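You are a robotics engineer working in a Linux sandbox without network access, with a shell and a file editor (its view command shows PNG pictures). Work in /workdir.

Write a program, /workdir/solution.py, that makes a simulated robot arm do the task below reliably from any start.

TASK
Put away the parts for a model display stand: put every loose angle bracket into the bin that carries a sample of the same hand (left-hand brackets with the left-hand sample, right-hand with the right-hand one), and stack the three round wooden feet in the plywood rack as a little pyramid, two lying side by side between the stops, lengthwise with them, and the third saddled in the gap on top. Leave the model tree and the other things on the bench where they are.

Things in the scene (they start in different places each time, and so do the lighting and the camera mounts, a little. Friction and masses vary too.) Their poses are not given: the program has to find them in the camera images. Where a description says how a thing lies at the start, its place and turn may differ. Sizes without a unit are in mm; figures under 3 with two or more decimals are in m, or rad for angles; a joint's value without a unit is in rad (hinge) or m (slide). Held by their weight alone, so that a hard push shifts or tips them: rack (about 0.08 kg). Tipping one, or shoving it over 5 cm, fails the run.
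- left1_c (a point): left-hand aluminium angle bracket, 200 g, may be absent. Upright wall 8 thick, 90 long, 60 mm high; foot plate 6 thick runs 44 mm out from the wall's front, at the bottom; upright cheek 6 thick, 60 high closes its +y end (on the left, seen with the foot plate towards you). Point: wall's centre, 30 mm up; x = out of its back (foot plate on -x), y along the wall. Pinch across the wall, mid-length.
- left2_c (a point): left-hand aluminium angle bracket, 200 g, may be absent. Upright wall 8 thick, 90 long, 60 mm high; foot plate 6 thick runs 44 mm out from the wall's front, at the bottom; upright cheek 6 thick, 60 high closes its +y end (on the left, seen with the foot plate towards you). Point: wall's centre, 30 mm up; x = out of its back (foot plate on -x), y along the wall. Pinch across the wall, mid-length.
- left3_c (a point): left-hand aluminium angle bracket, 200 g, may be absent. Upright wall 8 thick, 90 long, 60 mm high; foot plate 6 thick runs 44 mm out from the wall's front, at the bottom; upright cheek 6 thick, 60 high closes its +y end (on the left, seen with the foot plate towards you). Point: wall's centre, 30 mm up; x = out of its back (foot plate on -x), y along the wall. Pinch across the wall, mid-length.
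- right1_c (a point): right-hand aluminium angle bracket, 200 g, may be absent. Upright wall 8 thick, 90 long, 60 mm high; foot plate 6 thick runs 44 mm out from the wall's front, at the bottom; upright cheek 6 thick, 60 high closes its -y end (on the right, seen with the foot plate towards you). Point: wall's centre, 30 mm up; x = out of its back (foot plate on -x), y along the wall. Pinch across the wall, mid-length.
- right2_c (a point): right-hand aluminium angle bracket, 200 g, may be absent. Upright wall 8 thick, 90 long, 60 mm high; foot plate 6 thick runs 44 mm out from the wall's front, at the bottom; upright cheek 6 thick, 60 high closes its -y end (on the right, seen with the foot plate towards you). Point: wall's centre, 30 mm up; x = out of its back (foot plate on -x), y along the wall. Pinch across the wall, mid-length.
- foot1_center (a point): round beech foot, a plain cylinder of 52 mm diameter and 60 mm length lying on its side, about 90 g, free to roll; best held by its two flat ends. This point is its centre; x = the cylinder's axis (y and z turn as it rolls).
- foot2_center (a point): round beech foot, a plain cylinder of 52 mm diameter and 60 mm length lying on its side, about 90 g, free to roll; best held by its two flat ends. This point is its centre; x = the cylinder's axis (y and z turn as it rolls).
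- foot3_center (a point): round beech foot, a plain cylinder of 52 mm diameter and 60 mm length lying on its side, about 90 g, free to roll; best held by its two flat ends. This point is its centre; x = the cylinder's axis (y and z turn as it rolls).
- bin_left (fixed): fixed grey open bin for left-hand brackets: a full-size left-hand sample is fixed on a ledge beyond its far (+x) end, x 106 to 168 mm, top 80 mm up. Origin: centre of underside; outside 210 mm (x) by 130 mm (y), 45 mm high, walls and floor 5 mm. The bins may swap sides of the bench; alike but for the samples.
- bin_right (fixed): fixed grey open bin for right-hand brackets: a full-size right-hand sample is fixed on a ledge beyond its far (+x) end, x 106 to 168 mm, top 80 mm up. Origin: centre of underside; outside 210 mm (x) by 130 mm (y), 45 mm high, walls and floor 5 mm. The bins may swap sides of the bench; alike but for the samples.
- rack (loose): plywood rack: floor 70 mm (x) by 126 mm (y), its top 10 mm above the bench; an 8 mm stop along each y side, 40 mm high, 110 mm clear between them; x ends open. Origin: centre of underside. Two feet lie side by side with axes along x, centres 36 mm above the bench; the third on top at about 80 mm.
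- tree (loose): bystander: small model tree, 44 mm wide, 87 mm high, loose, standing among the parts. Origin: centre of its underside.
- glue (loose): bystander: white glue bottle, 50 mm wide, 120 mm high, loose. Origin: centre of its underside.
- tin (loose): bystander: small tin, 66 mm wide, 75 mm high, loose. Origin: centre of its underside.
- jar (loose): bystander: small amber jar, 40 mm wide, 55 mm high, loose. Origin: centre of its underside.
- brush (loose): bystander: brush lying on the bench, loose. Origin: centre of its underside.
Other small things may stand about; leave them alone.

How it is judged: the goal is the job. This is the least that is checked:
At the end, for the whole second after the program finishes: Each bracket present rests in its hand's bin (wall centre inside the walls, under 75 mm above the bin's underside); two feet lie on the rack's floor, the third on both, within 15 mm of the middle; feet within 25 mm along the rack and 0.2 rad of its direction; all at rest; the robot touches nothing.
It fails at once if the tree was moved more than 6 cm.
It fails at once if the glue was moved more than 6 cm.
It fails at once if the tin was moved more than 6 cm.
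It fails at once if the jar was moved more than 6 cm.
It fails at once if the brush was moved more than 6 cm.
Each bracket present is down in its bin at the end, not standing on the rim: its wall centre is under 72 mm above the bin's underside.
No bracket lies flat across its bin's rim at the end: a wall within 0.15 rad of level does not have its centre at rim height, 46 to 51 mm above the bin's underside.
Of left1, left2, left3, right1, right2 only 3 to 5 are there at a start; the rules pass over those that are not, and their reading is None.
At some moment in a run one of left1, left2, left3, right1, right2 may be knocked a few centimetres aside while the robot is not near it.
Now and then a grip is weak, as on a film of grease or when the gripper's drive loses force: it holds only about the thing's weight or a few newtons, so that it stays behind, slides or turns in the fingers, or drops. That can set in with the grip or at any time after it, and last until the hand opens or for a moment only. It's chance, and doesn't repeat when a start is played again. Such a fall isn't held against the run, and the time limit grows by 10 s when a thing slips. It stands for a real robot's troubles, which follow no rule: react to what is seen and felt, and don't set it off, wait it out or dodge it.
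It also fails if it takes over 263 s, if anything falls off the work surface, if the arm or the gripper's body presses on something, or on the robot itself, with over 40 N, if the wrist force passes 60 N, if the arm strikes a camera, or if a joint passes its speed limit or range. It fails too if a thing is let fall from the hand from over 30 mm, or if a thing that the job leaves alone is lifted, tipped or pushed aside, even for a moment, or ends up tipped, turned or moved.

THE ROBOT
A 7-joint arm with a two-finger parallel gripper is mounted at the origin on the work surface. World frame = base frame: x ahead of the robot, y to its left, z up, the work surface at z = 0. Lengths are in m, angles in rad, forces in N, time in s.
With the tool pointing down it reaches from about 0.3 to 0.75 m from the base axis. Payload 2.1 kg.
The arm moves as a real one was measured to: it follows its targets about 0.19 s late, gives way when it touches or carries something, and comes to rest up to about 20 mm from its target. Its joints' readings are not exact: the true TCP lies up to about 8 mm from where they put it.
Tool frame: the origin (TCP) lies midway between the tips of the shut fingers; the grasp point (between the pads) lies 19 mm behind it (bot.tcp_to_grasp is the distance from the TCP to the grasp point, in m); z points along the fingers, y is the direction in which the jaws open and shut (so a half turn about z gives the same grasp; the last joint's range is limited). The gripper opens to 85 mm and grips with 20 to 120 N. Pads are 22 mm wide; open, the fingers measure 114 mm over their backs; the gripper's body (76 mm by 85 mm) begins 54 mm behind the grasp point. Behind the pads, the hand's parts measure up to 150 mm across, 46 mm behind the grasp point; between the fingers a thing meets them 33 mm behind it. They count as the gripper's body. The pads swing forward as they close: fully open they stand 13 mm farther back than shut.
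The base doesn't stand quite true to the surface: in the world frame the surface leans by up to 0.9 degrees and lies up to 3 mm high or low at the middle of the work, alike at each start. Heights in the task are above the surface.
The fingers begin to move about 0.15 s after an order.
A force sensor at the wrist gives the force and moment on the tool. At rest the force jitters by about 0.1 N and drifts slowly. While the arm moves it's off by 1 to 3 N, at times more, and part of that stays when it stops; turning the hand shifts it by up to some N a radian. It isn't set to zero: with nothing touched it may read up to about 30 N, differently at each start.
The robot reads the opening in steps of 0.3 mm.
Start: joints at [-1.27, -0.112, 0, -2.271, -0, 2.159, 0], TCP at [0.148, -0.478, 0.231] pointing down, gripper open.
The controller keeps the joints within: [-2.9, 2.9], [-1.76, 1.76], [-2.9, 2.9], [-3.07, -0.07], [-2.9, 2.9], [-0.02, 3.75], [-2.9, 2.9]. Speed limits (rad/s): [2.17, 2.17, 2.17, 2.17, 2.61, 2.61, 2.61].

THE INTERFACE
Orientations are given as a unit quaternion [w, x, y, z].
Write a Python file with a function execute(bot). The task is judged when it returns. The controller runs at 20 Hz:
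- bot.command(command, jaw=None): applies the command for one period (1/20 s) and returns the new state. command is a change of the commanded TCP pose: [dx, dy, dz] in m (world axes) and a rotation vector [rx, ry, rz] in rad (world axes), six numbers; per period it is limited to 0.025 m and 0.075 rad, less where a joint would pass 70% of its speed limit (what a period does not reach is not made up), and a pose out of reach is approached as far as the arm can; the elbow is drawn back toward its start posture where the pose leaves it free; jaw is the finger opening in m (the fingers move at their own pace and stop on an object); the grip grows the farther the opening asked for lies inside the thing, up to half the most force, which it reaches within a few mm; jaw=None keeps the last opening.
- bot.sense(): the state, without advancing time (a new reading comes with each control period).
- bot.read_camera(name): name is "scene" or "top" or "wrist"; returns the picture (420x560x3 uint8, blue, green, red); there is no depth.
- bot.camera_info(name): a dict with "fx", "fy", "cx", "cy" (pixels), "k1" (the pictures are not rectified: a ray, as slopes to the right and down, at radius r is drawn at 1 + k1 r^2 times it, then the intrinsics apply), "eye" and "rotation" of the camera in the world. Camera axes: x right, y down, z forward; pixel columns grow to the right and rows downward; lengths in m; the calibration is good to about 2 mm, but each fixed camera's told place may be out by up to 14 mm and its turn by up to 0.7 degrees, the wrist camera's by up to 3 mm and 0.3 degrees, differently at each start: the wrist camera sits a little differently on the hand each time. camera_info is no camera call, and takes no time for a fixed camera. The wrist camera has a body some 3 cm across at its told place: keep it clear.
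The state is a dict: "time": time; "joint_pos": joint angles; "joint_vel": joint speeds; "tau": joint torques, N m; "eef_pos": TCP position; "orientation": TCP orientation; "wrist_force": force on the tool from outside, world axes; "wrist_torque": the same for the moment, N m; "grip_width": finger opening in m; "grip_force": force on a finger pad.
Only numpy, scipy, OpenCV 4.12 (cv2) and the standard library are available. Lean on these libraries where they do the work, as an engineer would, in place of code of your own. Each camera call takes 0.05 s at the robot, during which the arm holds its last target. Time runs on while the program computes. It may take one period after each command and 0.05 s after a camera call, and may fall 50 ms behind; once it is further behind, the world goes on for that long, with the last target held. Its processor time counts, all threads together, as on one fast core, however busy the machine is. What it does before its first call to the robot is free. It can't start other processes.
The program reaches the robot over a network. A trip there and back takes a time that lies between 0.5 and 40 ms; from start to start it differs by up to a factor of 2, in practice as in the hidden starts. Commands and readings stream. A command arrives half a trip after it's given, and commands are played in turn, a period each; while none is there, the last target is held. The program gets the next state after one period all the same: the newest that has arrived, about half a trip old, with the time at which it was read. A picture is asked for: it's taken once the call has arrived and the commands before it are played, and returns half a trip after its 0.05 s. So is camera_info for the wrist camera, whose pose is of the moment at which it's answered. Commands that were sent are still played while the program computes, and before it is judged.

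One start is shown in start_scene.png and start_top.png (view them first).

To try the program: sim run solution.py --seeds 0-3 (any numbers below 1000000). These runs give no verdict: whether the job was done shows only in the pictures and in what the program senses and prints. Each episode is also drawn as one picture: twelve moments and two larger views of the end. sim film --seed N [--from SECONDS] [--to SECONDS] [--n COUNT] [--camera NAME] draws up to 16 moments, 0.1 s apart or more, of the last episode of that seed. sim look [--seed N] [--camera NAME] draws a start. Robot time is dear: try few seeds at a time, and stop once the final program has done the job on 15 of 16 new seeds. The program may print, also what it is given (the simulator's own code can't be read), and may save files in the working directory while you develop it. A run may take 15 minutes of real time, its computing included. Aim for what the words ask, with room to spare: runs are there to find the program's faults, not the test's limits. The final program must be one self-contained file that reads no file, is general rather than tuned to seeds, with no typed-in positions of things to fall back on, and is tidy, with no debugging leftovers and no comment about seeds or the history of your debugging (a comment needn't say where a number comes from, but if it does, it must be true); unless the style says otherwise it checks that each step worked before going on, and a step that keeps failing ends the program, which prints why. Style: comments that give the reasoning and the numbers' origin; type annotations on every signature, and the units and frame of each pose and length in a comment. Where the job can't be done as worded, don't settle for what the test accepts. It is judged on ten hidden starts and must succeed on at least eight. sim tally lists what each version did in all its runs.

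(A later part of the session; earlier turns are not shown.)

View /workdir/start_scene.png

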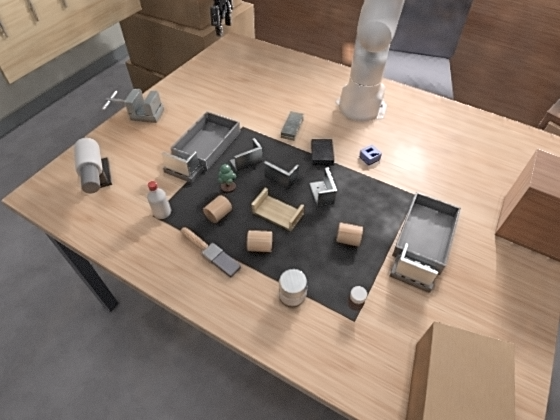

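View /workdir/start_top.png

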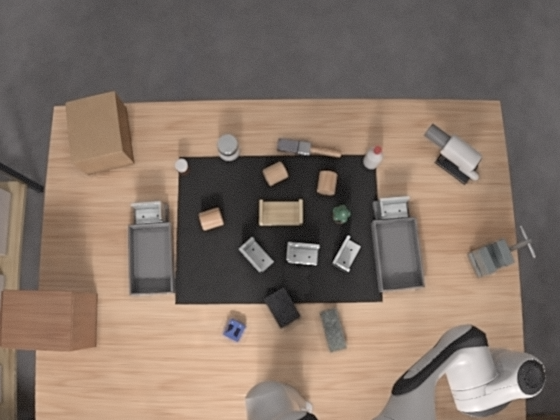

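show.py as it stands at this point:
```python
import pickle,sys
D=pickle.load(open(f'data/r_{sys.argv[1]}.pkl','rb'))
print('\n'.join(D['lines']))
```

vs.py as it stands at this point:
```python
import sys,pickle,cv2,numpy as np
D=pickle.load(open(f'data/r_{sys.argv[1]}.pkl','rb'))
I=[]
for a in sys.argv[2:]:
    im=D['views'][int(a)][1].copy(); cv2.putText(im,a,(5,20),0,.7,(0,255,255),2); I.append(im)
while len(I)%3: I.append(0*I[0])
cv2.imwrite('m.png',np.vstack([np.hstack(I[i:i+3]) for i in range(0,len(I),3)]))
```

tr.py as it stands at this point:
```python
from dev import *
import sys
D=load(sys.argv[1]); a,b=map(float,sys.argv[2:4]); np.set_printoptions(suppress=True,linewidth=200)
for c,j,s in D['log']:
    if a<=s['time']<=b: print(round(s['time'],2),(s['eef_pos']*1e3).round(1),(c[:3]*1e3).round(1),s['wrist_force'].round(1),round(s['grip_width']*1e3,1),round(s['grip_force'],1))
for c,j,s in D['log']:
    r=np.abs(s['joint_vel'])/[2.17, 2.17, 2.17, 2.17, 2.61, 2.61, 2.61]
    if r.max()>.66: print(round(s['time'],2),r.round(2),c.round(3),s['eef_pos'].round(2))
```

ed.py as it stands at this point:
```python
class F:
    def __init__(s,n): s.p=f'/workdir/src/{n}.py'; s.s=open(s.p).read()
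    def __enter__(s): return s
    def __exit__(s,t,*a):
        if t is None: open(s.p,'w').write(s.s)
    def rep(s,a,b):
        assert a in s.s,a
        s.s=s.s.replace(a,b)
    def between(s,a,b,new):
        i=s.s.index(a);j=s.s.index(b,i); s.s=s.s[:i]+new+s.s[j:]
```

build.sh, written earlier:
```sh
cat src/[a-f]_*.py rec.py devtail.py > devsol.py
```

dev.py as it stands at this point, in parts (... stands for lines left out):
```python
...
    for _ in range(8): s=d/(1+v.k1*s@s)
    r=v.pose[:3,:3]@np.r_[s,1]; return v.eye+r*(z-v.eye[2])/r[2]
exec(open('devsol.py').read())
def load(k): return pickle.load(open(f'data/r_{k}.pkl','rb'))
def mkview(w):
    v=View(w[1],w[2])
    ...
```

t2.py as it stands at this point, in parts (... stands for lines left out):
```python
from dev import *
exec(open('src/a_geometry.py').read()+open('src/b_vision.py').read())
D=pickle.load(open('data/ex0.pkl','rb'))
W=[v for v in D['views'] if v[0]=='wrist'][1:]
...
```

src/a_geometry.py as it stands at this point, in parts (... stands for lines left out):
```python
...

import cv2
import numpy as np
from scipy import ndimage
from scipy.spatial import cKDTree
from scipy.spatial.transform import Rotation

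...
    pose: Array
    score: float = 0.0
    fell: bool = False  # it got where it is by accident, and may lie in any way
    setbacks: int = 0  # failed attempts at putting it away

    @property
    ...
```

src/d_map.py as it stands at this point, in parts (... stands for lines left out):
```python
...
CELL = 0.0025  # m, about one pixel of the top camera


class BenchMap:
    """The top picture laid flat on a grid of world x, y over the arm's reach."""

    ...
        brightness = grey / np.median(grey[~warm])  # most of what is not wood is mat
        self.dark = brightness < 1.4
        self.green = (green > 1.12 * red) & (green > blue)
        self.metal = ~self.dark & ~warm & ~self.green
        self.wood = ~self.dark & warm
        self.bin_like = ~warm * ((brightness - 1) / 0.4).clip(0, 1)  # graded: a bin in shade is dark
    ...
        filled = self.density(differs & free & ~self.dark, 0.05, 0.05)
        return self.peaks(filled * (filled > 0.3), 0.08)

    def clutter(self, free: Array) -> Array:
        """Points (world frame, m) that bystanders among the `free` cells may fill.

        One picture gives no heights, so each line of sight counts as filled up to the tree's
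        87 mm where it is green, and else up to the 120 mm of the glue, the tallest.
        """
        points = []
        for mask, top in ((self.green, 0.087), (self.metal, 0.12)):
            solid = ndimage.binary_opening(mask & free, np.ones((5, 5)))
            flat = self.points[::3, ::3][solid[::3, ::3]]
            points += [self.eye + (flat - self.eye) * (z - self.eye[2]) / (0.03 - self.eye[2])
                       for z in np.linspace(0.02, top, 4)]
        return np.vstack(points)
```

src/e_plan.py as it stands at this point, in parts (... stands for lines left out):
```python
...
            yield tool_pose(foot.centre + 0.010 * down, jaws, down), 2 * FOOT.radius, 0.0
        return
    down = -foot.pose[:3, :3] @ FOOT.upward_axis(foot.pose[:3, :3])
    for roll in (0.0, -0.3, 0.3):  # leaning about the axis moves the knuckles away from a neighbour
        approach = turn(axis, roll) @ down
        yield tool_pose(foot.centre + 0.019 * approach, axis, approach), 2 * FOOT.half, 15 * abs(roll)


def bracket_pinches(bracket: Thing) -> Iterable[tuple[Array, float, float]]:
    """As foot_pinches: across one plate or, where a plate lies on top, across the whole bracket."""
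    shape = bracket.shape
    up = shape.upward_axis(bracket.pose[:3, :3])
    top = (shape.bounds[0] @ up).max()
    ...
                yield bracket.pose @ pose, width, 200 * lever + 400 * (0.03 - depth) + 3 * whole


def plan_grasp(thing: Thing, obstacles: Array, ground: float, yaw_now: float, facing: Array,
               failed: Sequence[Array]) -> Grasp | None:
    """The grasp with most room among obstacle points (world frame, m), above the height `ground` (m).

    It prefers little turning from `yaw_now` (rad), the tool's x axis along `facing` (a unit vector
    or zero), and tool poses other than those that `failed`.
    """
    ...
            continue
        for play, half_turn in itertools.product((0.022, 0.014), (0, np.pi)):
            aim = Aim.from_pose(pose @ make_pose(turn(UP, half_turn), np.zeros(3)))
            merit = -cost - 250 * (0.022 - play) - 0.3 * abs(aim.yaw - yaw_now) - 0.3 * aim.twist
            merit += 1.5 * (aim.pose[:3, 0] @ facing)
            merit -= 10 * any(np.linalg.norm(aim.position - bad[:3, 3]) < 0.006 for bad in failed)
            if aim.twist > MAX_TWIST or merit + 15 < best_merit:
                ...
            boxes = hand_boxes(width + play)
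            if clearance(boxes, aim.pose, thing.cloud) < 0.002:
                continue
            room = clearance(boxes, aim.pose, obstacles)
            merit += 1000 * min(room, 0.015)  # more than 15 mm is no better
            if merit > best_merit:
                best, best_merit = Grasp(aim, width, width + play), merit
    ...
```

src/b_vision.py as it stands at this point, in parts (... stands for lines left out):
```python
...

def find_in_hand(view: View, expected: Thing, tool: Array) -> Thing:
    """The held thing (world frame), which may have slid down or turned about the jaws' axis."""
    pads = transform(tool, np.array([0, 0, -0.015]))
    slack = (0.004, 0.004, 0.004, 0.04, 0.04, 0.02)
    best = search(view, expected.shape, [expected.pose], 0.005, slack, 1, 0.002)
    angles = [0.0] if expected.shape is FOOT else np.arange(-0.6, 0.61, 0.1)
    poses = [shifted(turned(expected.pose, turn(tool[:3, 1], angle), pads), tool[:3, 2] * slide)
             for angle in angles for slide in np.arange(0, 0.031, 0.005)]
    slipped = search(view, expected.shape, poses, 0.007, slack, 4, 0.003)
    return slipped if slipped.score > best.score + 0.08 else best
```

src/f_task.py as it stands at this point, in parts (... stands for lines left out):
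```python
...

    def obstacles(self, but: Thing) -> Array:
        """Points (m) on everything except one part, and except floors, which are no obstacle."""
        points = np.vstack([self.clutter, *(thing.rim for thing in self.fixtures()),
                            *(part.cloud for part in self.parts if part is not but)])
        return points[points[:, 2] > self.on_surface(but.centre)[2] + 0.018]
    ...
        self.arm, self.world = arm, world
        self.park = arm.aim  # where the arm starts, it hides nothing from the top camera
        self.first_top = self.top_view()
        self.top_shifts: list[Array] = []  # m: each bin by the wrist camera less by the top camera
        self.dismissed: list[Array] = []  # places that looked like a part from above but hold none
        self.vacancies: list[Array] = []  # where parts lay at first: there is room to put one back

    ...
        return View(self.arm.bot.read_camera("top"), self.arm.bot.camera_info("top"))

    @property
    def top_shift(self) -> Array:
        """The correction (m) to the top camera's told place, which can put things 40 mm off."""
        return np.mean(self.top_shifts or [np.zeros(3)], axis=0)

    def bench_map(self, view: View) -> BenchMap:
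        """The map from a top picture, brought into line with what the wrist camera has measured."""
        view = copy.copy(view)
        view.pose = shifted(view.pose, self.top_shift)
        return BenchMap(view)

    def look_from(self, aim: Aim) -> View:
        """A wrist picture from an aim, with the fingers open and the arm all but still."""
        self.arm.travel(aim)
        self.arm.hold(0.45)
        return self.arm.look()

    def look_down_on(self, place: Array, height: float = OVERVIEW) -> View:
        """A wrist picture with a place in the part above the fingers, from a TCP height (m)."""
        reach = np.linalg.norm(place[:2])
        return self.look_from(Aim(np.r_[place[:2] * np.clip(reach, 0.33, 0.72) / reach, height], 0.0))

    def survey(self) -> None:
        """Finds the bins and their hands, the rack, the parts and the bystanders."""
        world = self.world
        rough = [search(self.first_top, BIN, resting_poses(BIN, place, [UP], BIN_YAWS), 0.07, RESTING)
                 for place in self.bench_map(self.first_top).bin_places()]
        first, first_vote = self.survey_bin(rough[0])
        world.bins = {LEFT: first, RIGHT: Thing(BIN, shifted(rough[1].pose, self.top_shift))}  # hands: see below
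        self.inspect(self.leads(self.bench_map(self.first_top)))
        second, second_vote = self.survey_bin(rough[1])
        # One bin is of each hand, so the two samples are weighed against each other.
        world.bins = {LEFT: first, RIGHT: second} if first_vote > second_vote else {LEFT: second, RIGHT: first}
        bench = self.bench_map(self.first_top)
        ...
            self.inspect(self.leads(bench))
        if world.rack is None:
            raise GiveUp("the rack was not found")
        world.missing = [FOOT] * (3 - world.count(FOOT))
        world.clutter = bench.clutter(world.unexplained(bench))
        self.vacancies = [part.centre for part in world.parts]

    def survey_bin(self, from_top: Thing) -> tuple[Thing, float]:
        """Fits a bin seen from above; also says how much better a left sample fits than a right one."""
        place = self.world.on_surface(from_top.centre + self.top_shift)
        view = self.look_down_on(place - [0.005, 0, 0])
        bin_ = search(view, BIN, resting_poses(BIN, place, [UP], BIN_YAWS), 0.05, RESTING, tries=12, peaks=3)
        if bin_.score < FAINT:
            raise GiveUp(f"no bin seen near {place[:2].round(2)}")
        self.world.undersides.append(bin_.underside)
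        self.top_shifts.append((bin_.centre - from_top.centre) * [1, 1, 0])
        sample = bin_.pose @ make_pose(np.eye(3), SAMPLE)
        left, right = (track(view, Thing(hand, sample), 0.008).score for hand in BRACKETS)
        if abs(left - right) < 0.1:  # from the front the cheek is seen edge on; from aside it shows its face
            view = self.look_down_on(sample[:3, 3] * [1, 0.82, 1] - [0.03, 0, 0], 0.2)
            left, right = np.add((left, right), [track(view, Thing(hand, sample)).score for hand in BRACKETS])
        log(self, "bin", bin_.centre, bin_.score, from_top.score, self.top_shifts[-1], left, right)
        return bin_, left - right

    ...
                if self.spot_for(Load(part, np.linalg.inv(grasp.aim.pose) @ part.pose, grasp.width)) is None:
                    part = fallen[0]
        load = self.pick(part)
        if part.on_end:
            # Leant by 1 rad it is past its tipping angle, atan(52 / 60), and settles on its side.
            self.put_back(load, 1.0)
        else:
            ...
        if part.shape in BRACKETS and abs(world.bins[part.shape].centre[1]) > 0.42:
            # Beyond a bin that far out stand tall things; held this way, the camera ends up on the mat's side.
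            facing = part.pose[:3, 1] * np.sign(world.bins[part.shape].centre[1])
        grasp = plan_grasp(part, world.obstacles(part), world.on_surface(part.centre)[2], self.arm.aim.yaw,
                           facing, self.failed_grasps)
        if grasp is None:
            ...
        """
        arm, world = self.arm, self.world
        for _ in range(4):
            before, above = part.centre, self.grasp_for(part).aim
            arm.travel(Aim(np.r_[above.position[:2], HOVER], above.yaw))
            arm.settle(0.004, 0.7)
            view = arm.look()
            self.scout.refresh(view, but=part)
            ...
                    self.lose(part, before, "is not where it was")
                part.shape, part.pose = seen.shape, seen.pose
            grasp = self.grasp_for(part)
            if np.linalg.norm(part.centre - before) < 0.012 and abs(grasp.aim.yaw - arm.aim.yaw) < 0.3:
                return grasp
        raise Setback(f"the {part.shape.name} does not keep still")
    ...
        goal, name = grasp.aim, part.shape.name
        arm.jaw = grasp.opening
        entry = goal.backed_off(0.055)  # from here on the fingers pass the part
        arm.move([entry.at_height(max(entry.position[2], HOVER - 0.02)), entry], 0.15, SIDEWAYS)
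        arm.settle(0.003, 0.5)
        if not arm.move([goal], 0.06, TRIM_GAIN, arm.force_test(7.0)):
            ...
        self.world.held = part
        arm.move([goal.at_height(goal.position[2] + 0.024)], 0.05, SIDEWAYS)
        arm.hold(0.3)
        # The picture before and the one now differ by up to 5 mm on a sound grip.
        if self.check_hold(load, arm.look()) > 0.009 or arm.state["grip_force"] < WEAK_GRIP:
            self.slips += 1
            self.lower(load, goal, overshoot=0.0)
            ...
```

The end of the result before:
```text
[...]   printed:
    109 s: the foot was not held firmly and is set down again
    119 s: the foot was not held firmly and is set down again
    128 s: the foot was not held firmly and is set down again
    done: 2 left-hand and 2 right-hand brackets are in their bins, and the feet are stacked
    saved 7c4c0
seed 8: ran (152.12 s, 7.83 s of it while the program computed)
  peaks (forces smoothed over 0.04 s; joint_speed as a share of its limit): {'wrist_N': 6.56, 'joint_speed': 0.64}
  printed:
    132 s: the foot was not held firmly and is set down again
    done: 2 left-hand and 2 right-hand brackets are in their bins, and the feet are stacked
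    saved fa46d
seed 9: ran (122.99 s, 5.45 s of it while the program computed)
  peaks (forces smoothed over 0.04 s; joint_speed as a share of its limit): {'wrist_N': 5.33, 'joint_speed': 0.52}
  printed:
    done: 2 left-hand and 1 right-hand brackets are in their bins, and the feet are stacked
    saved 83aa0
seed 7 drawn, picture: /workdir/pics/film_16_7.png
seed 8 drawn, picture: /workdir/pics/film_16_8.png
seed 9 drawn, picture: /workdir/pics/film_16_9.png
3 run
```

```bash
cd /workdir; python show.py 7c4c0 | awk '($1>95 && $1<145) || /##/'; python show.py fa46d | awk '($1>120 && $1<140) || /##/'; for k in 7c4c0 fa46d 83aa0; do python show.py $k | grep -E 'at grasp|released|wider| bin \['; done
```

```text
98.3 v26   refresh rack 0.650 [1.0 -1.8 -0.4]
98.3 v26   refresh foot 0.876 [3.0 1.2 0.6]
98.3 v26 read_rack 0.719 [-0.003 0.029 0.036]
98.3 v26 read_rack 0.312 [0.006 -0.037 0.036]
101.4 v27   refresh rack 0.755 [3.4 -1.9 -0.8]
101.4 v27 aim_at foot 0.973 [0.701 -0.026 0.031] [1.0 -2.5 -0.3]
104.3 v27 at grasp [-0.2 -0.1 0.1 2.9 1.5 6.4] 0.060 0.082 [-0.289 -0.081 0.000] 1.844 0.009
104.7 v27 closed 0.059 64.846
105.7 v28 in hand 0.586 [9.3 1.7 9.3] [-0.001 0.000 0.004] 15.579
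107.0 v28 lowered [-4.6 -0.5 -0.1] False 15.582
## 109 s: the foot was not held firmly and is set down again
110.9 v29   refresh rack 0.743 [-0.188 -0.099 -0.003]
110.9 v29 aim_at foot 0.975 [0.698 -0.025 0.031] [-2.5 1.0 0.2]
113.8 v29 at grasp [-0.3 0.3 0.0 3.8 -0.1 1.4] 0.060 0.082 [-0.289 -0.080 0.000] 1.841 0.010
114.2 v29 closed 0.059 64.831
115.2 v30 in hand 0.610 [9.8 0.3 11.2] [-0.002 0.000 0.002] 65.001
116.7 v30 lowered [-4.1 -1.6 1.1] True 65.084
## 119 s: the foot was not held firmly and is set down again
120.5 v31   refresh rack 0.749 [0.021 0.090 -0.049]
120.5 v31 aim_at foot 0.975 [0.695 -0.023 0.031] [-3.2 2.9 -0.2]
123.5 v31 at grasp [-0.3 0.3 0.1 3.6 -0.1 1.5] 0.060 0.082 [-0.290 -0.077 0.000] 1.832 0.013
123.9 v31 closed 0.059 64.844
124.9 v32 in hand 0.636 [10.1 -0.0 12.9] [0.007 0.000 0.000] 64.997
126.3 v32 lowered [-4.1 -1.6 1.1] True 65.106
## 128 s: the foot was not held firmly and is set down again
130.7 v33 aim_at foot 0.923 [0.631 0.176 0.033] [-1.1 5.3 0.9]
133.7 v33 at grasp [-0.8 0.1 1.3 1.4 0.6 -8.8] 0.060 0.082 [0.193 -0.230 0.000] 0.697 0.017
134.1 v33 closed 0.059 64.770
135.1 v34 in hand 0.756 [0.5 1.3 4.3] [-0.004 -0.000 -0.009] 64.884
135.1 v34 carry [0.575 0.152] 0.170 [0.586 0.012 0.110] 1.458 [0.000 0.000 0.000]
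138.6 v35 in hand 0.771 [0.247 -0.134 0.304] [0.007 -0.000 -0.008] 64.721
138.6 v35   refresh rack 0.706 [-0.8 1.3 1.2]
138.6 v35   refresh foot 0.905 [-1.9 2.1 -0.0]
143.0 v35 lowered [-0.1 0.1 -4.0] True 64.990
## done: 2 left-hand and 2 right-hand brackets are in their bins, and the feet are stacked
121.4 v31   refresh rack 0.680 [-1.6 -0.4 0.2]
121.4 v31 read_rack 0.886 [-0.003 -0.025 0.035]
121.4 v31 read_rack 0.774 [-0.003 0.029 0.035]
124.0 v32 aim_at foot 0.975 [0.685 0.163 0.031] [-1.2 3.5 -0.1]
126.8 v32 at grasp [2.3 0.1 -1.2 -1.2 1.2 0.2] 0.060 0.082 [0.000 0.000 0.000] 1.298 -0.001
127.2 v32 closed 0.059 64.785
128.2 v33 in hand 0.800 [1.9 1.4 1.5] [0.003 0.000 -0.001] 8.574
129.5 v33 lowered [-3.0 -0.5 -0.1] False 8.582
## 132 s: the foot was not held firmly and is set down again
132.2 v34 aim_at foot 0.984 [0.686 0.161 0.031] [1.5 -1.4 0.1]
135.0 v34 at grasp [2.4 0.4 -1.2 -1.2 -0.6 0.0] 0.060 0.082 [0.000 0.000 0.000] 1.296 -0.002
135.4 v34 closed 0.059 65.025
136.4 v35 in hand 0.797 [1.9 1.5 2.2] [0.004 -0.000 -0.002] 65.361
136.4 v35 carry [0.592 0.123] 0.170 [0.577 0.024 0.110] 1.423 [0.000 0.000 0.000]
## done: 2 left-hand and 2 right-hand brackets are in their bins, and the feet are stacked
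2.4 v1 bin [0.361 -0.345 0.025] 0.775 0.746 [-0.008 -0.012 0.000] 0.695 0.544
14.0 v6 bin [0.450 0.366 0.038] 0.628 0.629 [0.004 -0.002 0.000] 0.548 0.694
19.6 v7 at grasp [0.5 0.0 0.3 0.2 -2.7 -6.5] 0.008 0.030 [0.001 -0.004 0.000] 1.656 0.050
31.2 v10 released 0.841 [0.3 -1.9 0.6] [-0.060 -0.002 0.036]
36.5 v11 at grasp [1.4 -0.1 -0.8 3.6 1.3 -0.2] 0.008 0.030 [-0.004 0.000 0.000] -0.190 0.027
49.3 v14 released 0.812 [1.9 -0.6 1.6] [-0.058 -0.001 0.037]
54.0 v15 at grasp [0.1 0.2 0.5 0.5 -2.9 0.1] 0.008 0.030 [-0.003 0.001 0.000] -1.299 0.050
64.8 v18 released 0.755 [4.7 0.7 1.5] [0.013 0.000 0.037]
69.9 v19 at grasp [1.1 -0.1 0.8 -0.6 -3.2 -0.0] 0.008 0.030 [-0.002 0.000 0.000] -2.139 0.050
80.0 v22 released 0.786 [0.8 -2.0 0.2] [0.007 -0.002 0.035]
84.5 v23 at grasp [1.5 -0.8 0.4 -0.6 -0.7 -1.9] 0.060 0.082 [-0.000 -0.000 0.000] -2.008 0.033
104.3 v27 at grasp [-0.2 -0.1 0.1 2.9 1.5 6.4] 0.060 0.082 [-0.289 -0.081 0.000] 1.844 0.009
113.8 v29 at grasp [-0.3 0.3 0.0 3.8 -0.1 1.4] 0.060 0.082 [-0.289 -0.080 0.000] 1.841 0.010
123.5 v31 at grasp [-0.3 0.3 0.1 3.6 -0.1 1.5] 0.060 0.082 [-0.290 -0.077 0.000] 1.832 0.013
133.7 v33 at grasp [-0.8 0.1 1.3 1.4 0.6 -8.8] 0.060 0.082 [0.193 -0.230 0.000] 0.697 0.017
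152.8 v37 at grasp [-0.2 -0.1 -0.1 1.6 0.2 2.8] 0.060 0.082 [-0.291 -0.074 0.000] -1.320 0.003
2.4 v1 bin [0.476 -0.380 0.025] 0.762 0.679 [0.000 -0.002 0.000] 0.595 0.723
12.8 v6 bin [0.458 0.383 0.035] 0.605 0.623 [0.007 -0.001 0.000] 0.682 0.485
17.5 v7 at grasp [1.0 -0.4 0.2 0.1 -2.3 -0.5] 0.008 0.030 [-0.001 -0.002 0.000] -0.833 0.032
29.9 v10 released 0.781 [-1.1 -2.3 -0.2] [-0.063 -0.002 0.035]
32.1 v11   wider 0.753 [-2.1 29.4 -2.4]
36.2 v12 at grasp [0.6 -0.4 0.5 -1.5 -2.6 0.3] 0.008 0.030 [-0.003 -0.000 0.000] -0.783 0.044
47.4 v15 released 0.805 [0.5 -1.6 0.0] [0.003 -0.002 0.035]
52.6 v16 at grasp [0.9 -0.5 -0.5 1.2 -2.1 -0.5] 0.008 0.030 [-0.002 0.000 0.000] 0.034 0.050
65.1 v19 released 0.745 [2.8 -5.2 1.8] [-0.060 -0.005 0.037]
70.4 v20 at grasp [1.7 -0.2 1.1 -0.8 -1.7 0.0] 0.008 0.030 [-0.002 -0.003 0.000] 1.622 0.050
83.1 v23 released 0.916 [6.4 0.1 1.8] [0.012 -0.000 0.037]
88.7 v24 at grasp [1.6 0.2 -0.5 -1.2 -2.0 -1.4] 0.060 0.082 [-0.000 -0.000 0.000] 0.789 0.037
107.1 v28 at grasp [2.0 -0.7 -1.4 -0.9 1.0 -2.8] 0.060 0.082 [0.000 0.000 0.000] 1.325 0.012
126.8 v32 at grasp [2.3 0.1 -1.2 -1.2 1.2 0.2] 0.060 0.082 [0.000 0.000 0.000] 1.298 -0.001
135.0 v34 at grasp [2.4 0.4 -1.2 -1.2 -0.6 0.0] 0.060 0.082 [0.000 0.000 0.000] 1.296 -0.002
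2.4 v1 bin [0.402 -0.335 0.026] 0.675 0.620 [-0.016 -0.015 0.000] 0.729 0.542
12.0 v6 bin [0.431 0.459 0.031] 0.635 0.711 [-0.012 -0.003 0.000] 0.532 0.658
17.3 v7 at grasp [2.3 0.4 -0.2 -1.8 -0.6 -2.6] 0.008 0.030 [-0.003 -0.004 0.000] 0.797 0.020
30.0 v10 released 0.741 [-0.5 -3.2 0.4] [-0.063 -0.003 0.035]
35.6 v11 at grasp [0.4 -0.4 1.0 -2.0 -2.8 -0.4] 0.008 0.030 [-0.001 0.002 0.000] 0.448 0.032
48.2 v14 released 0.709 [4.1 -0.3 -1.5] [-0.056 -0.001 0.034]
54.2 v15 at grasp [1.2 -0.4 -0.5 0.4 2.0 0.2] 0.008 0.030 [-0.003 0.001 0.000] -0.651 0.033
64.4 v18 released 0.744 [0.4 -1.7 0.2] [0.002 -0.002 0.035]
69.3 v19 at grasp [1.6 -0.1 0.3 1.1 -0.8 -0.4] 0.060 0.082 [-0.000 -0.000 0.000] -2.085 0.021
87.5 v23 at grasp [1.3 -1.0 -1.5 -3.3 3.5 1.6] 0.060 0.082 [0.000 -0.000 0.000] -1.366 0.014
106.0 v27 at grasp [1.6 0.9 -0.1 0.8 -0.1 -4.4] 0.060 0.082 [0.000 0.000 0.000] 1.376 0.050
```

```bash
cd /workdir; python vs.py 7c4c0 27 28 30 32 36 38; cp m.png m2.png; cat > chk.py <<'E'
import sys,pickle,cv2,numpy as np
out=[]
for k in sys.argv[1:]:
    T=[v[1] for v in pickle.load(open(f'data/r_{k}.pkl','rb'))['views'] if v[0]=='top']
    a,b=[cv2.resize(t[105:345,90:470],None,fx=1.6,fy=1.6,interpolation=cv2.INTER_CUBIC) for t in(T[0],T[-1])]
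    d=np.clip(128+2*(cv2.GaussianBlur(b,(0,0),1).astype(int)-cv2.GaussianBlur(a,(0,0),1)),0,255).astype('u1'); cv2.putText(a,k,(5,20),0,.7,(0,255,255),2)
    out.append(np.hstack([a,b,d]))
cv2.imwrite('m.png',np.vstack(out))
E
python chk.py 7c4c0 fa46d 83aa0 5c34a
```

View /workdir/m.png

View /workdir/m2.png

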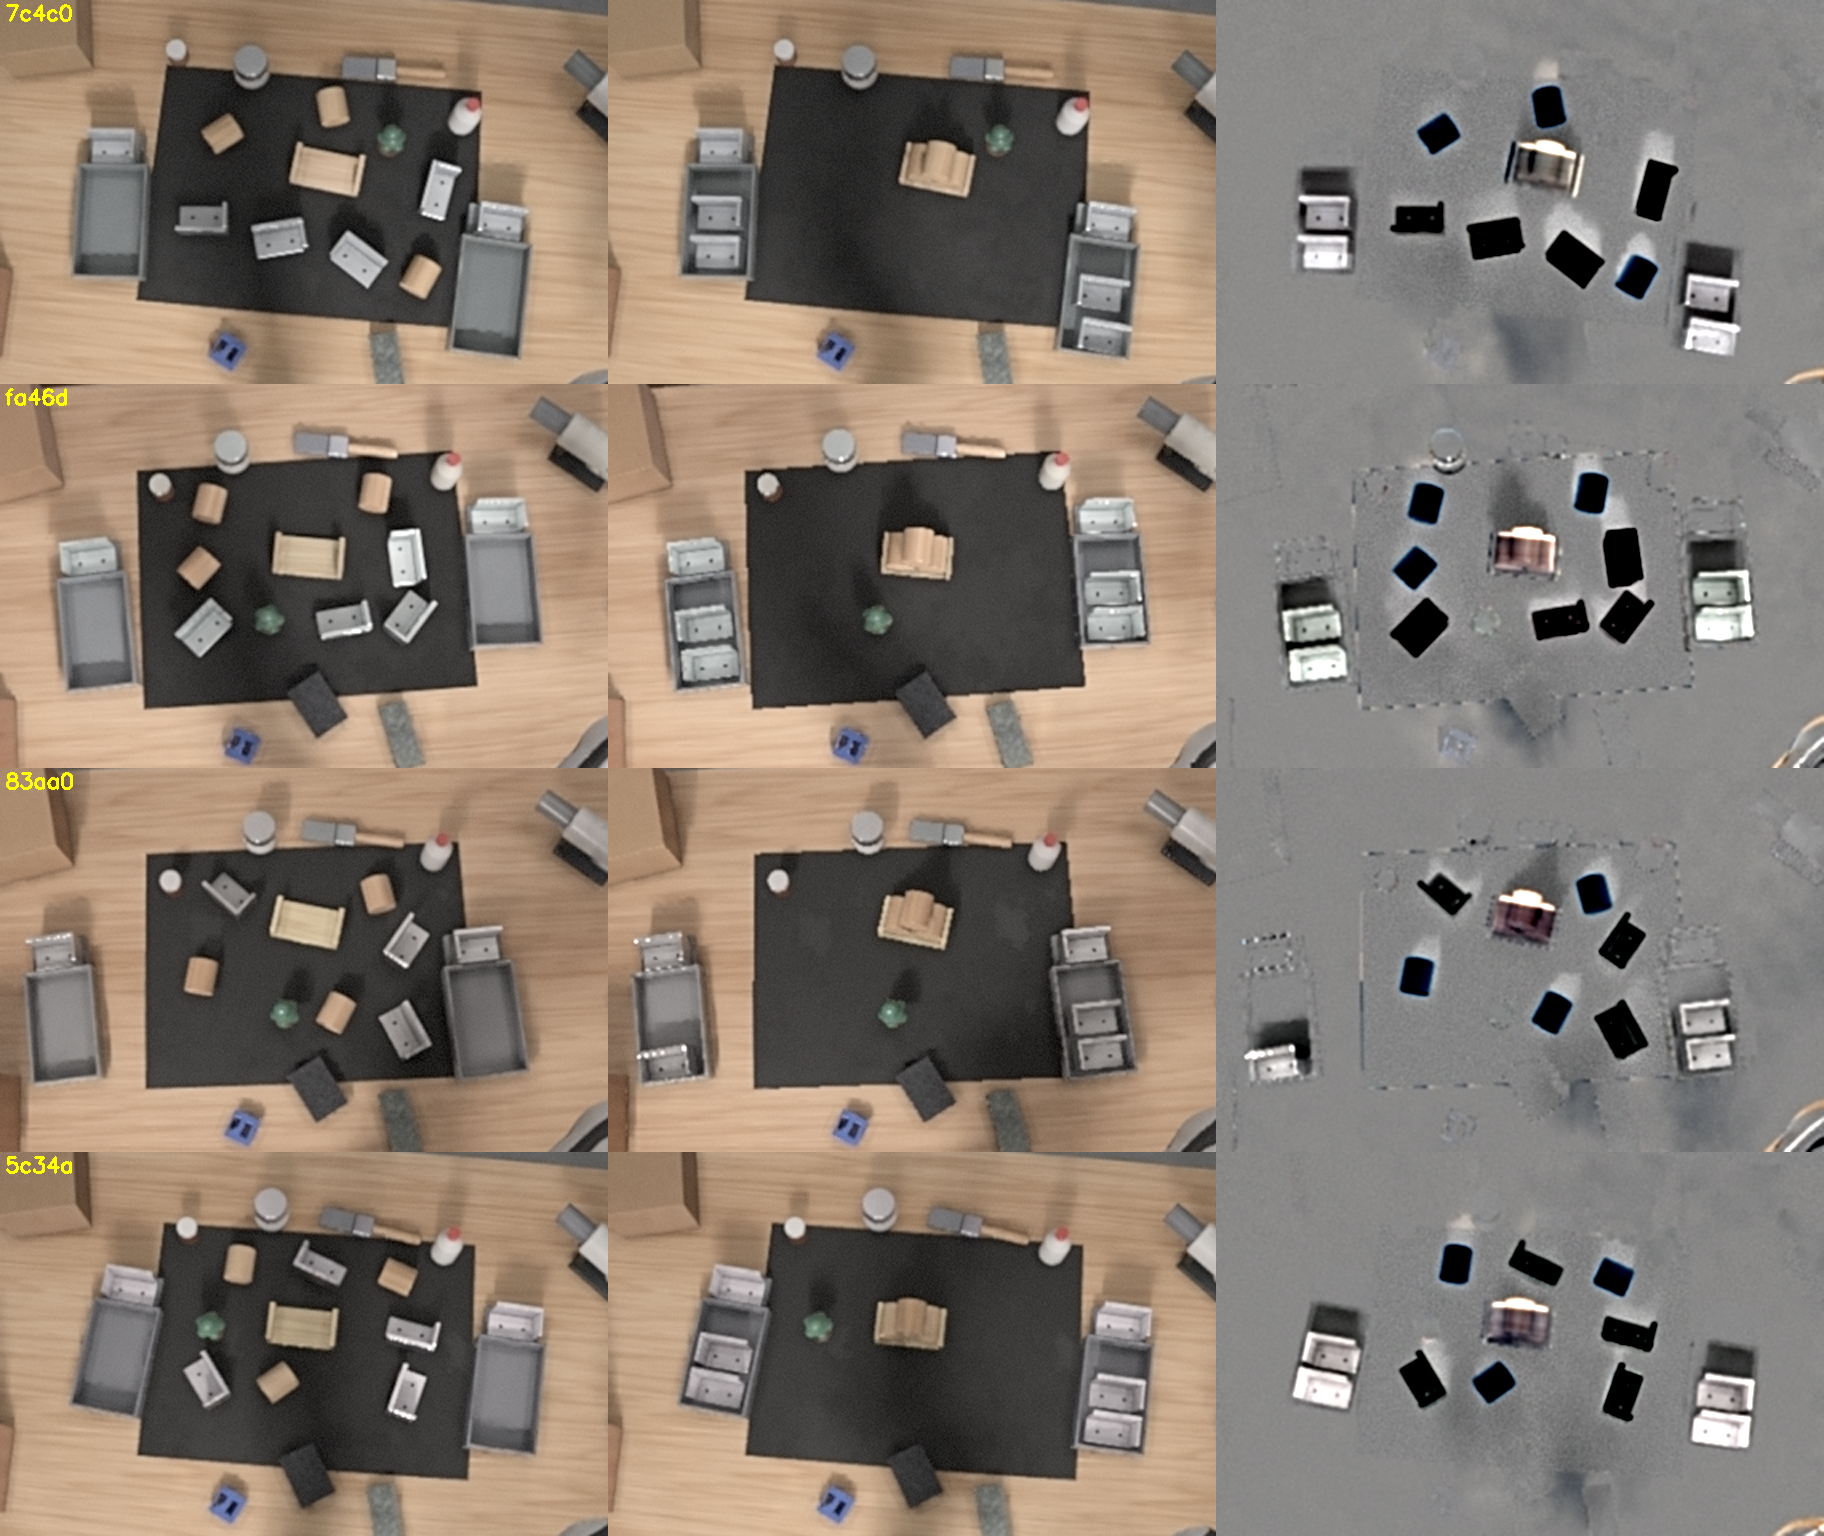

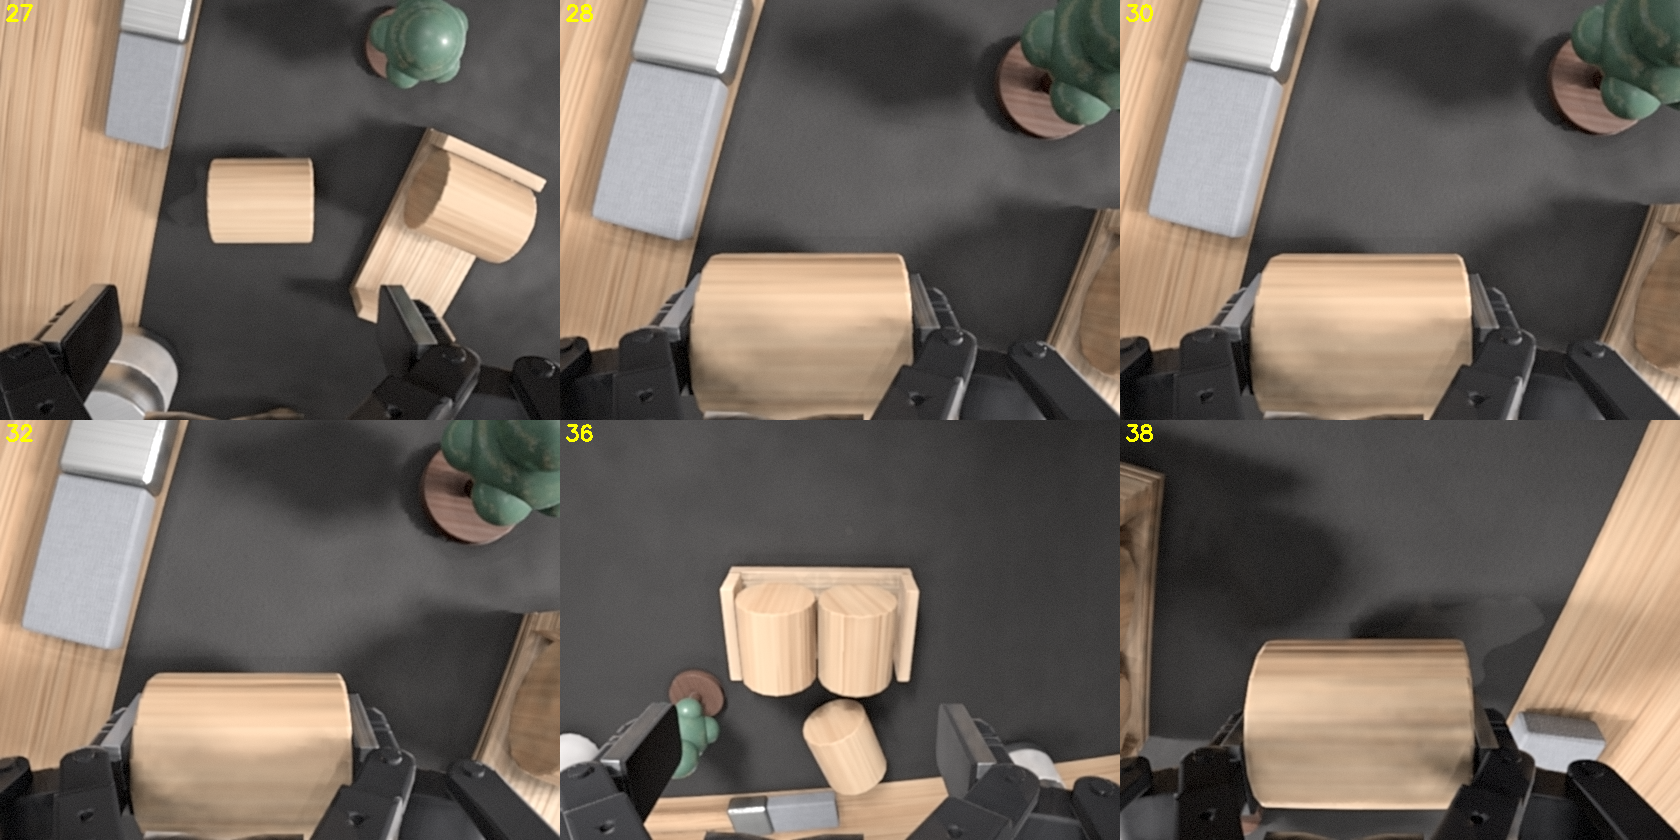

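```bash
cd /workdir; python tr.py fa46d 126.3 127.3 | head -24; python - <<'E'
from ed import F
with F('a_geometry') as f:
    f.rep("    setbacks: int = 0","    surveyed: Array | None = None  # its centre when the bystanders were mapped (world frame, m)\n    setbacks: int = 0")
with F('d_map') as f:
    f.rep("        self.metal = ~self.dark","        self.red = ~self.dark & (red > 1.6 * green)\n        self.metal = ~self.dark")
    f.s=f.s[:f.s.index("    def clutter(")]+'''    def clutter(self, free: Array) -> Array:
        """Points (world frame, m) that bystanders among the `free` cells fill, with 5 mm to spare.

        One picture gives no heights, so they are the task's: the tree is the green thing, the glue
        has the red cap, the tin is the one over 50 mm wide, and the rest is no taller than the jar.
        """
        pale = ndimage.binary_opening(self.metal & free, disc(0.006))
        glue = pale & ndimage.binary_dilation(ndimage.binary_opening(self.red & free, disc(0.003)), disc(0.06))
        tin = ndimage.binary_opening(pale, disc(0.025)) & ~glue
        tree = ndimage.binary_opening(self.green & free, disc(0.006))
        rest = ndimage.binary_opening(pale & ~tin & ~glue, disc(0.006))

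        def lifted(mask: Array, z: float) -> Array:
            flat = self.points[::2, ::2][ndimage.binary_dilation(mask, disc(0.005))[::2, ::2]]
            return self.eye + (flat - self.eye) * (z - self.eye[2]) / (0.03 - self.eye[2])

        # Upright things are columns on the outline seen at their widest, or at their base, whose edge
        # faces the parts. The rest could be anywhere along its line of sight.
        points = [lifted(rest, z) for z in np.linspace(0.02, 0.06, 4)]
        for mask, widest, top in ((glue, 0.005, 0.125), (tin, 0.005, 0.08), (tree, 0.045, 0.092)):
            base = lifted(mask, widest)
            points += [np.c_[base[:, :2], np.full(len(base), z)] for z in np.arange(top, 0.015, -0.012)]
        return np.vstack(points)


'''
    f.rep("class BenchMap:",'''def disc(radius: float) -> Array:
    """A round kernel of this radius (m) in map cells."""
    return cv2.getStructuringElement(cv2.MORPH_ELLIPSE, (2 * round(radius / CELL) + 1,) * 2)


class BenchMap:''')
    f.between("        pale = ndimage","\n        def lifted",'''        def grown(mask: Array, radius: float) -> Array:
            return cv2.dilate(mask.astype(np.uint8), disc(radius)) > 0

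        def wider_than(mask: Array, radius: float) -> Array:
            return grown(~grown(~mask, radius), radius)

        pale = wider_than(self.metal & free, 0.006)
        glue = pale & grown(wider_than(self.red & free, 0.003), 0.06)
        tin = wider_than(pale, 0.025) & ~glue
        tree = wider_than(self.green & free, 0.006)
        rest = wider_than(pale & ~tin & ~glue, 0.006)
''')
    f.rep("ndimage.binary_dilation(mask, disc(0.005))","grown(mask, 0.005)")
with F('a_geometry') as f: f.rep("from scipy import ndimage\n","")
with F('e_plan') as f:
    f.between("    for roll in (0.0, -0.3, 0.3)","\n\ndef bracket_pinches",'''    # Leaning about the axis, or gripping higher, moves the knuckles away from a neighbour.
    for roll, depth in itertools.product((0.0, -0.3, 0.3, -0.5, 0.5), (0.019, 0.010)):
        approach = turn(axis, roll) @ down
        cost = 12 * abs(roll) + 250 * (0.019 - depth)
        yield tool_pose(foot.centre + depth * approach, axis, approach), 2 * FOOT.half, cost
    # Across the round side it cannot go into the rack, but it can be taken out of a tight spot.
    yield tool_pose(foot.centre + 0.017 * down, np.cross(axis, down), down), 2 * FOOT.radius, 9.0
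''')
    f.rep("            room = clearance(boxes, aim.pose, obstacles)\n","            room = min(clearance(boxes, aim.backed_off(back).pose, obstacles) for back in (0, 0.04, 0.08))\n")
    f.rep("            merit += 1000 * min(room, 0.015)","            merit += 1000 * min(room, 0.015) - 10 * (room < 0.001)")
    f.rep("  # more than 15 mm is no better","  # more than 15 mm is no better")
with F('b_vision') as f:
    f.rep("[expected.pose], 0.005, slack, 1, 0.002)","[expected.pose], 0.014, slack, tries=3, step=0.002, peaks=3)")
    f.rep("poses, 0.007, slack, 4, 0.003)","poses, 0.009, slack, tries=6, step=0.003)")
    f.rep("    pads = transform(tool",'''    if expected.shape is FOOT:  # it stands in front of the fingers, whose mask would hide its rims
        view = copy.copy(view)
        view.covered = np.zeros_like(view.covered)
    pads = transform(tool''')
with F('f_task') as f:
    f.rep('''        points = np.vstack([self.clutter, *(thing.rim''','''        # Seen from another posture, a part reads a few millimetres elsewhere, and so would its neighbours.
        drift = np.zeros(3) if but.surveyed is None else (but.centre - but.surveyed) * [1, 1, 0]
        clutter = self.clutter + drift * (np.linalg.norm(drift) < 0.012)
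        points = np.vstack([clutter, *(thing.rim''')
    f.rep("        self.top_shifts: list[Array] = []  # m: each bin by the wrist camera less by the top camera\n",
          "        self.top_pose = self.first_top.pose  # told up to 40 mm wrong at the bench; corrected as things are fitted\n")
    f.between("    @property\n    def top_shift","    def look_from",'''    def bench_map(self, view: View) -> BenchMap:
        """The map from a top picture, with the camera's corrected pose."""
        view.pose = self.top_pose
        return BenchMap(view)

    def align_top_camera(self) -> None:
        """Shifts, turns and raises the top camera until it sees the known things where the wrist camera did."""
        things = [*self.world.bins.values(), self.world.rack, *self.world.parts]
        seen = [track(self.first_top, thing, 0.025).centre[:2] for thing in things]
        plane, _ = cv2.estimateAffinePartial2D(np.array(seen), np.array([thing.centre[:2] for thing in things]),
                                               ransacReprojThreshold=0.006)
        log(self, "align", plane.ravel(), np.round(1e3*(np.array(seen) @ plane[:, :2].T + plane[:, 2] - [t.centre[:2] for t in things]).ravel()))
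        scale, eye = np.linalg.norm(plane[:, 0]), self.top_pose[:3, 3]
        self.top_pose = make_pose(turn(UP, np.arctan2(plane[1, 0], plane[0, 0])) @ self.top_pose[:3, :3],
                                  np.r_[plane @ np.r_[eye[:2], 1], scale * eye[2]])

''')
    f.between("        first, first_vote =","        # One bin is of each",'''        first, first_vote = self.survey_bin(rough[0].centre)
        shift = (first.centre - rough[0].centre) * [1, 1, 0]
        self.top_pose = shifted(self.top_pose, shift)
        world.bins = {LEFT: first, RIGHT: Thing(BIN, shifted(rough[1].pose, shift))}  # the hands are settled below
        self.inspect(self.leads(self.bench_map(self.first_top)))
        second, second_vote = self.survey_bin(rough[1].centre + shift)
''')
    f.between("        world.missing = [FOOT] *","    def survey_bin",'''        self.align_top_camera()
        bench = self.bench_map(self.first_top)
        world.clutter = bench.clutter(world.unexplained(bench))
        world.missing = [FOOT] * (3 - world.count(FOOT))
        self.vacancies = [part.centre for part in world.parts]
        for part in world.parts:
            part.surveyed = part.centre

''')
    f.rep("from_top: Thing) ->","rough: Array) ->")
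    f.rep("Fits a bin seen from above;","Fits the bin near a place;")
    f.rep("self.world.on_surface(from_top.centre + self.top_shift)","self.world.on_surface(rough)")
    f.rep("        self.top_shifts.append((bin_.centre - from_top.centre) * [1, 1, 0])\n","")
    f.rep("from_top.score, self.top_shifts[-1], ","")
    f.between("        if part.on_end:\n","    def lose(",'''        if part.shape is FOOT and load.width < 2 * FOOT.half - 0.004:
            # Held by its round side, it is laid down in the open for a grasp on its ends. If it stood on
            # an end, leaning by 1 rad takes it past its tipping angle, atan(52 / 60).
            self.put_back(load, 1.0 * part.on_end)
        else:
            self.place(load)

''')
    f.rep('''            before, above = part.centre, self.grasp_for(part).aim
            arm.travel(Aim(np.r_[above.position[:2], HOVER], above.yaw))
''','''            before, goal = part.centre, self.grasp_for(part).aim
            arm.travel(goal.backed_off((goal.position[2] - HOVER) / goal.pose[2, 2]))
''')
    f.rep("            if np.linalg.norm(part.centre - before) < 0.012 and abs(grasp.aim.yaw - arm.aim.yaw) < 0.3:",
          "            same_posture = np.linalg.norm((grasp.aim.vector - arm.aim.vector)[3:]) < 0.25\n            if np.linalg.norm(part.centre - before) < 0.012 and same_posture:")
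    f.rep("        arm.move([entry.at_height(max(entry.position[2], HOVER - 0.02)), entry], 0.15, SIDEWAYS)","        arm.move([goal.backed_off(max(0.055, (goal.position[2] - HOVER + 0.02) / goal.pose[2, 2])), entry], 0.15, SIDEWAYS)")
    f.rep("differ by up to 5 mm on a sound grip.","differ by up to 6 mm on a sound grip.")
    f.rep("arm.look()) > 0.009","arm.look()) > 0.012")
    f.rep("world.on_surface(part.centre)[2], self.arm.aim.yaw,","world.on_surface(part.centre)[2], self.arm.aim,")
with F('e_plan') as f:
    f.rep("ground: float, yaw_now: float, facing","ground: float, now: Aim, facing")
    f.rep("little turning from `yaw_now` (rad),","little turning from the aim `now`,")
    f.rep("- 0.3 * abs(aim.yaw - yaw_now) - 0.3 * aim.twist\n","- 0.3 * abs(aim.yaw - now.yaw) - 0.3 * aim.twist\n            merit += 3 * (np.linalg.norm((aim.vector - now.vector)[3:]) < 0.15)  # so that it does not dither\n")
E
sh build.sh; cat > t10.py <<'E'
from dev import *
D=load('7c4c0')
for i in (28,30,32,38,34,35):
    w=D['views'][i]; v=mkview(w); s=w[3]; P=quaternion_pose(s['orientation'],s['eef_pos'])
    t=find_in_hand(v,Thing(FOOT,P@make_pose(turn(UP,np.pi/2),[0,0,-.019])),P); print(i,t.score,(transform(np.linalg.inv(P),t.centre)*1e3).round(1))
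out=[]
for k in '7c4c0 fa46d 83aa0 5c34a 068e2 245e2 aebd5 e0139 c57f1'.split():
    w=load(k)['views'][0]; v=View(w[1],w[2]); m=BenchMap(v)
    t0=time.process_time();c=m.clutter(np.ones(m.dark.shape,bool)); print(len(c),round(time.process_time()-t0,2),end='; ')
    im=cv2.resize(m.image.astype('u1'),None,fx=1.3,fy=1.3)
    for p in c[np.argsort(c[:,2])]:
        q=((p-m.points[0,0])[1::-1]/CELL*1.3).astype(int)
        if 0<=q[1]<im.shape[0] and 0<=q[0]<im.shape[1]: im[q[1],q[0]]=(0,0,255) if p[2]>.1 else (0,255,0) if p[2]>.085 else (255,0,0) if p[2]>.07 else (0,255,255)
    out.append(im[::-1,::-1])
sheet(out,3)
E
python t10.py
```

View /workdir/m.png

```text
126.33 [680.5 161.7  18.1] [ 0.6  0.1 -0. ] [5.3 4.1 6.6] 81.9 0.0
126.38 [680.4 161.6  15.6] [0. 0. 0.] [5.5 4.2 6.2] 81.9 0.0
126.42 [680.2 161.5  13.7] [0. 0. 0.] [5.  4.6 5.8] 81.9 0.0
126.47 [680.1 161.5  12.4] [0. 0. 0.] [5.  4.5 6.4] 81.9 0.0
126.53 [680.2 161.5  11.8] [ 0.6  0.2 -0. ] [5.3 4.4 6.2] 81.9 0.0
126.58 [680.3 161.5  11.8] [0.5 0.1 0.2] [5.1 4.7 6.7] 81.9 0.0
126.62 [680.7 161.6  12.1] [0.5 0.1 0.1] [4.8 4.5 6.9] 81.9 0.0
126.67 [681.2 161.8  12.6] [ 0.4  0.1 -0.1] [5.  4.3 6.5] 81.9 0.0
126.72 [681.8 162.   13.1] [ 0.2  0.1 -0.2] [4.2 4.4 6.1] 81.9 0.0
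126.78 [682.1 162.3  13.4] [ 0.1  0.  -0.3] [4.7 4.1 6.4] 81.9 0.0
126.83 [682.3 162.6  13.6] [ 0.2 -0.1 -0.2] [4.5 4.3 6.4] 81.9 0.0
126.88 [682.5 162.8  13.6] [0. 0. 0.] [4.5 4.5 6.3] 81.9 0.0
126.92 [682.7 162.9  13.6] [0. 0. 0.] [4.4 4.6 6.4] 81.9 0.0
126.97 [682.8 163.   13.5] [0. 0. 0.] [4.  4.3 6.4] 81.9 0.0
127.03 [683.  163.   13.4] [0. 0. 0.] [4.9 4.4 6. ] 77.4 0.0
127.08 [683.4 162.9  13.3] [0. 0. 0.] [5.  4.2 6.3] 70.8 0.0
127.12 [683.6 162.8  13.3] [0. 0. 0.] [5.7 4.3 7.7] 63.6 0.5
127.17 [684.1 163.   13.8] [0. 0. 0.] [7.3 5.  7.8] 59.4 64.8
127.22 [684.8 163.1  14.4] [0. 0. 0.] [5.2 4.8 6.5] 59.4 64.8
127.28 [684.8 163.   14.2] [-0.3 -0.1  0.8] [4.9 4.4 5.9] 59.4 64.8
28 0.7998653249328709 [  6.3   1.3 -17.1]
30 0.7804542677080805 [  6.7   1.3 -16.7]
32 0.7845758071922498 [  6.4   1.3 -16.7]
38 0.845905763500914 [ -5.2   1.6 -17.3]
34 0.7779036139929177 [  0.6   1.3 -15.7]
35 0.7855973169663742 [  0.8   1.4 -15.4]
31841 0.03; 34955 0.03; 27274 0.02; 32085 0.02; 35794 0.03; 33452 0.03; 31128 0.02; 30447 0.03; 31253 0.02;
```

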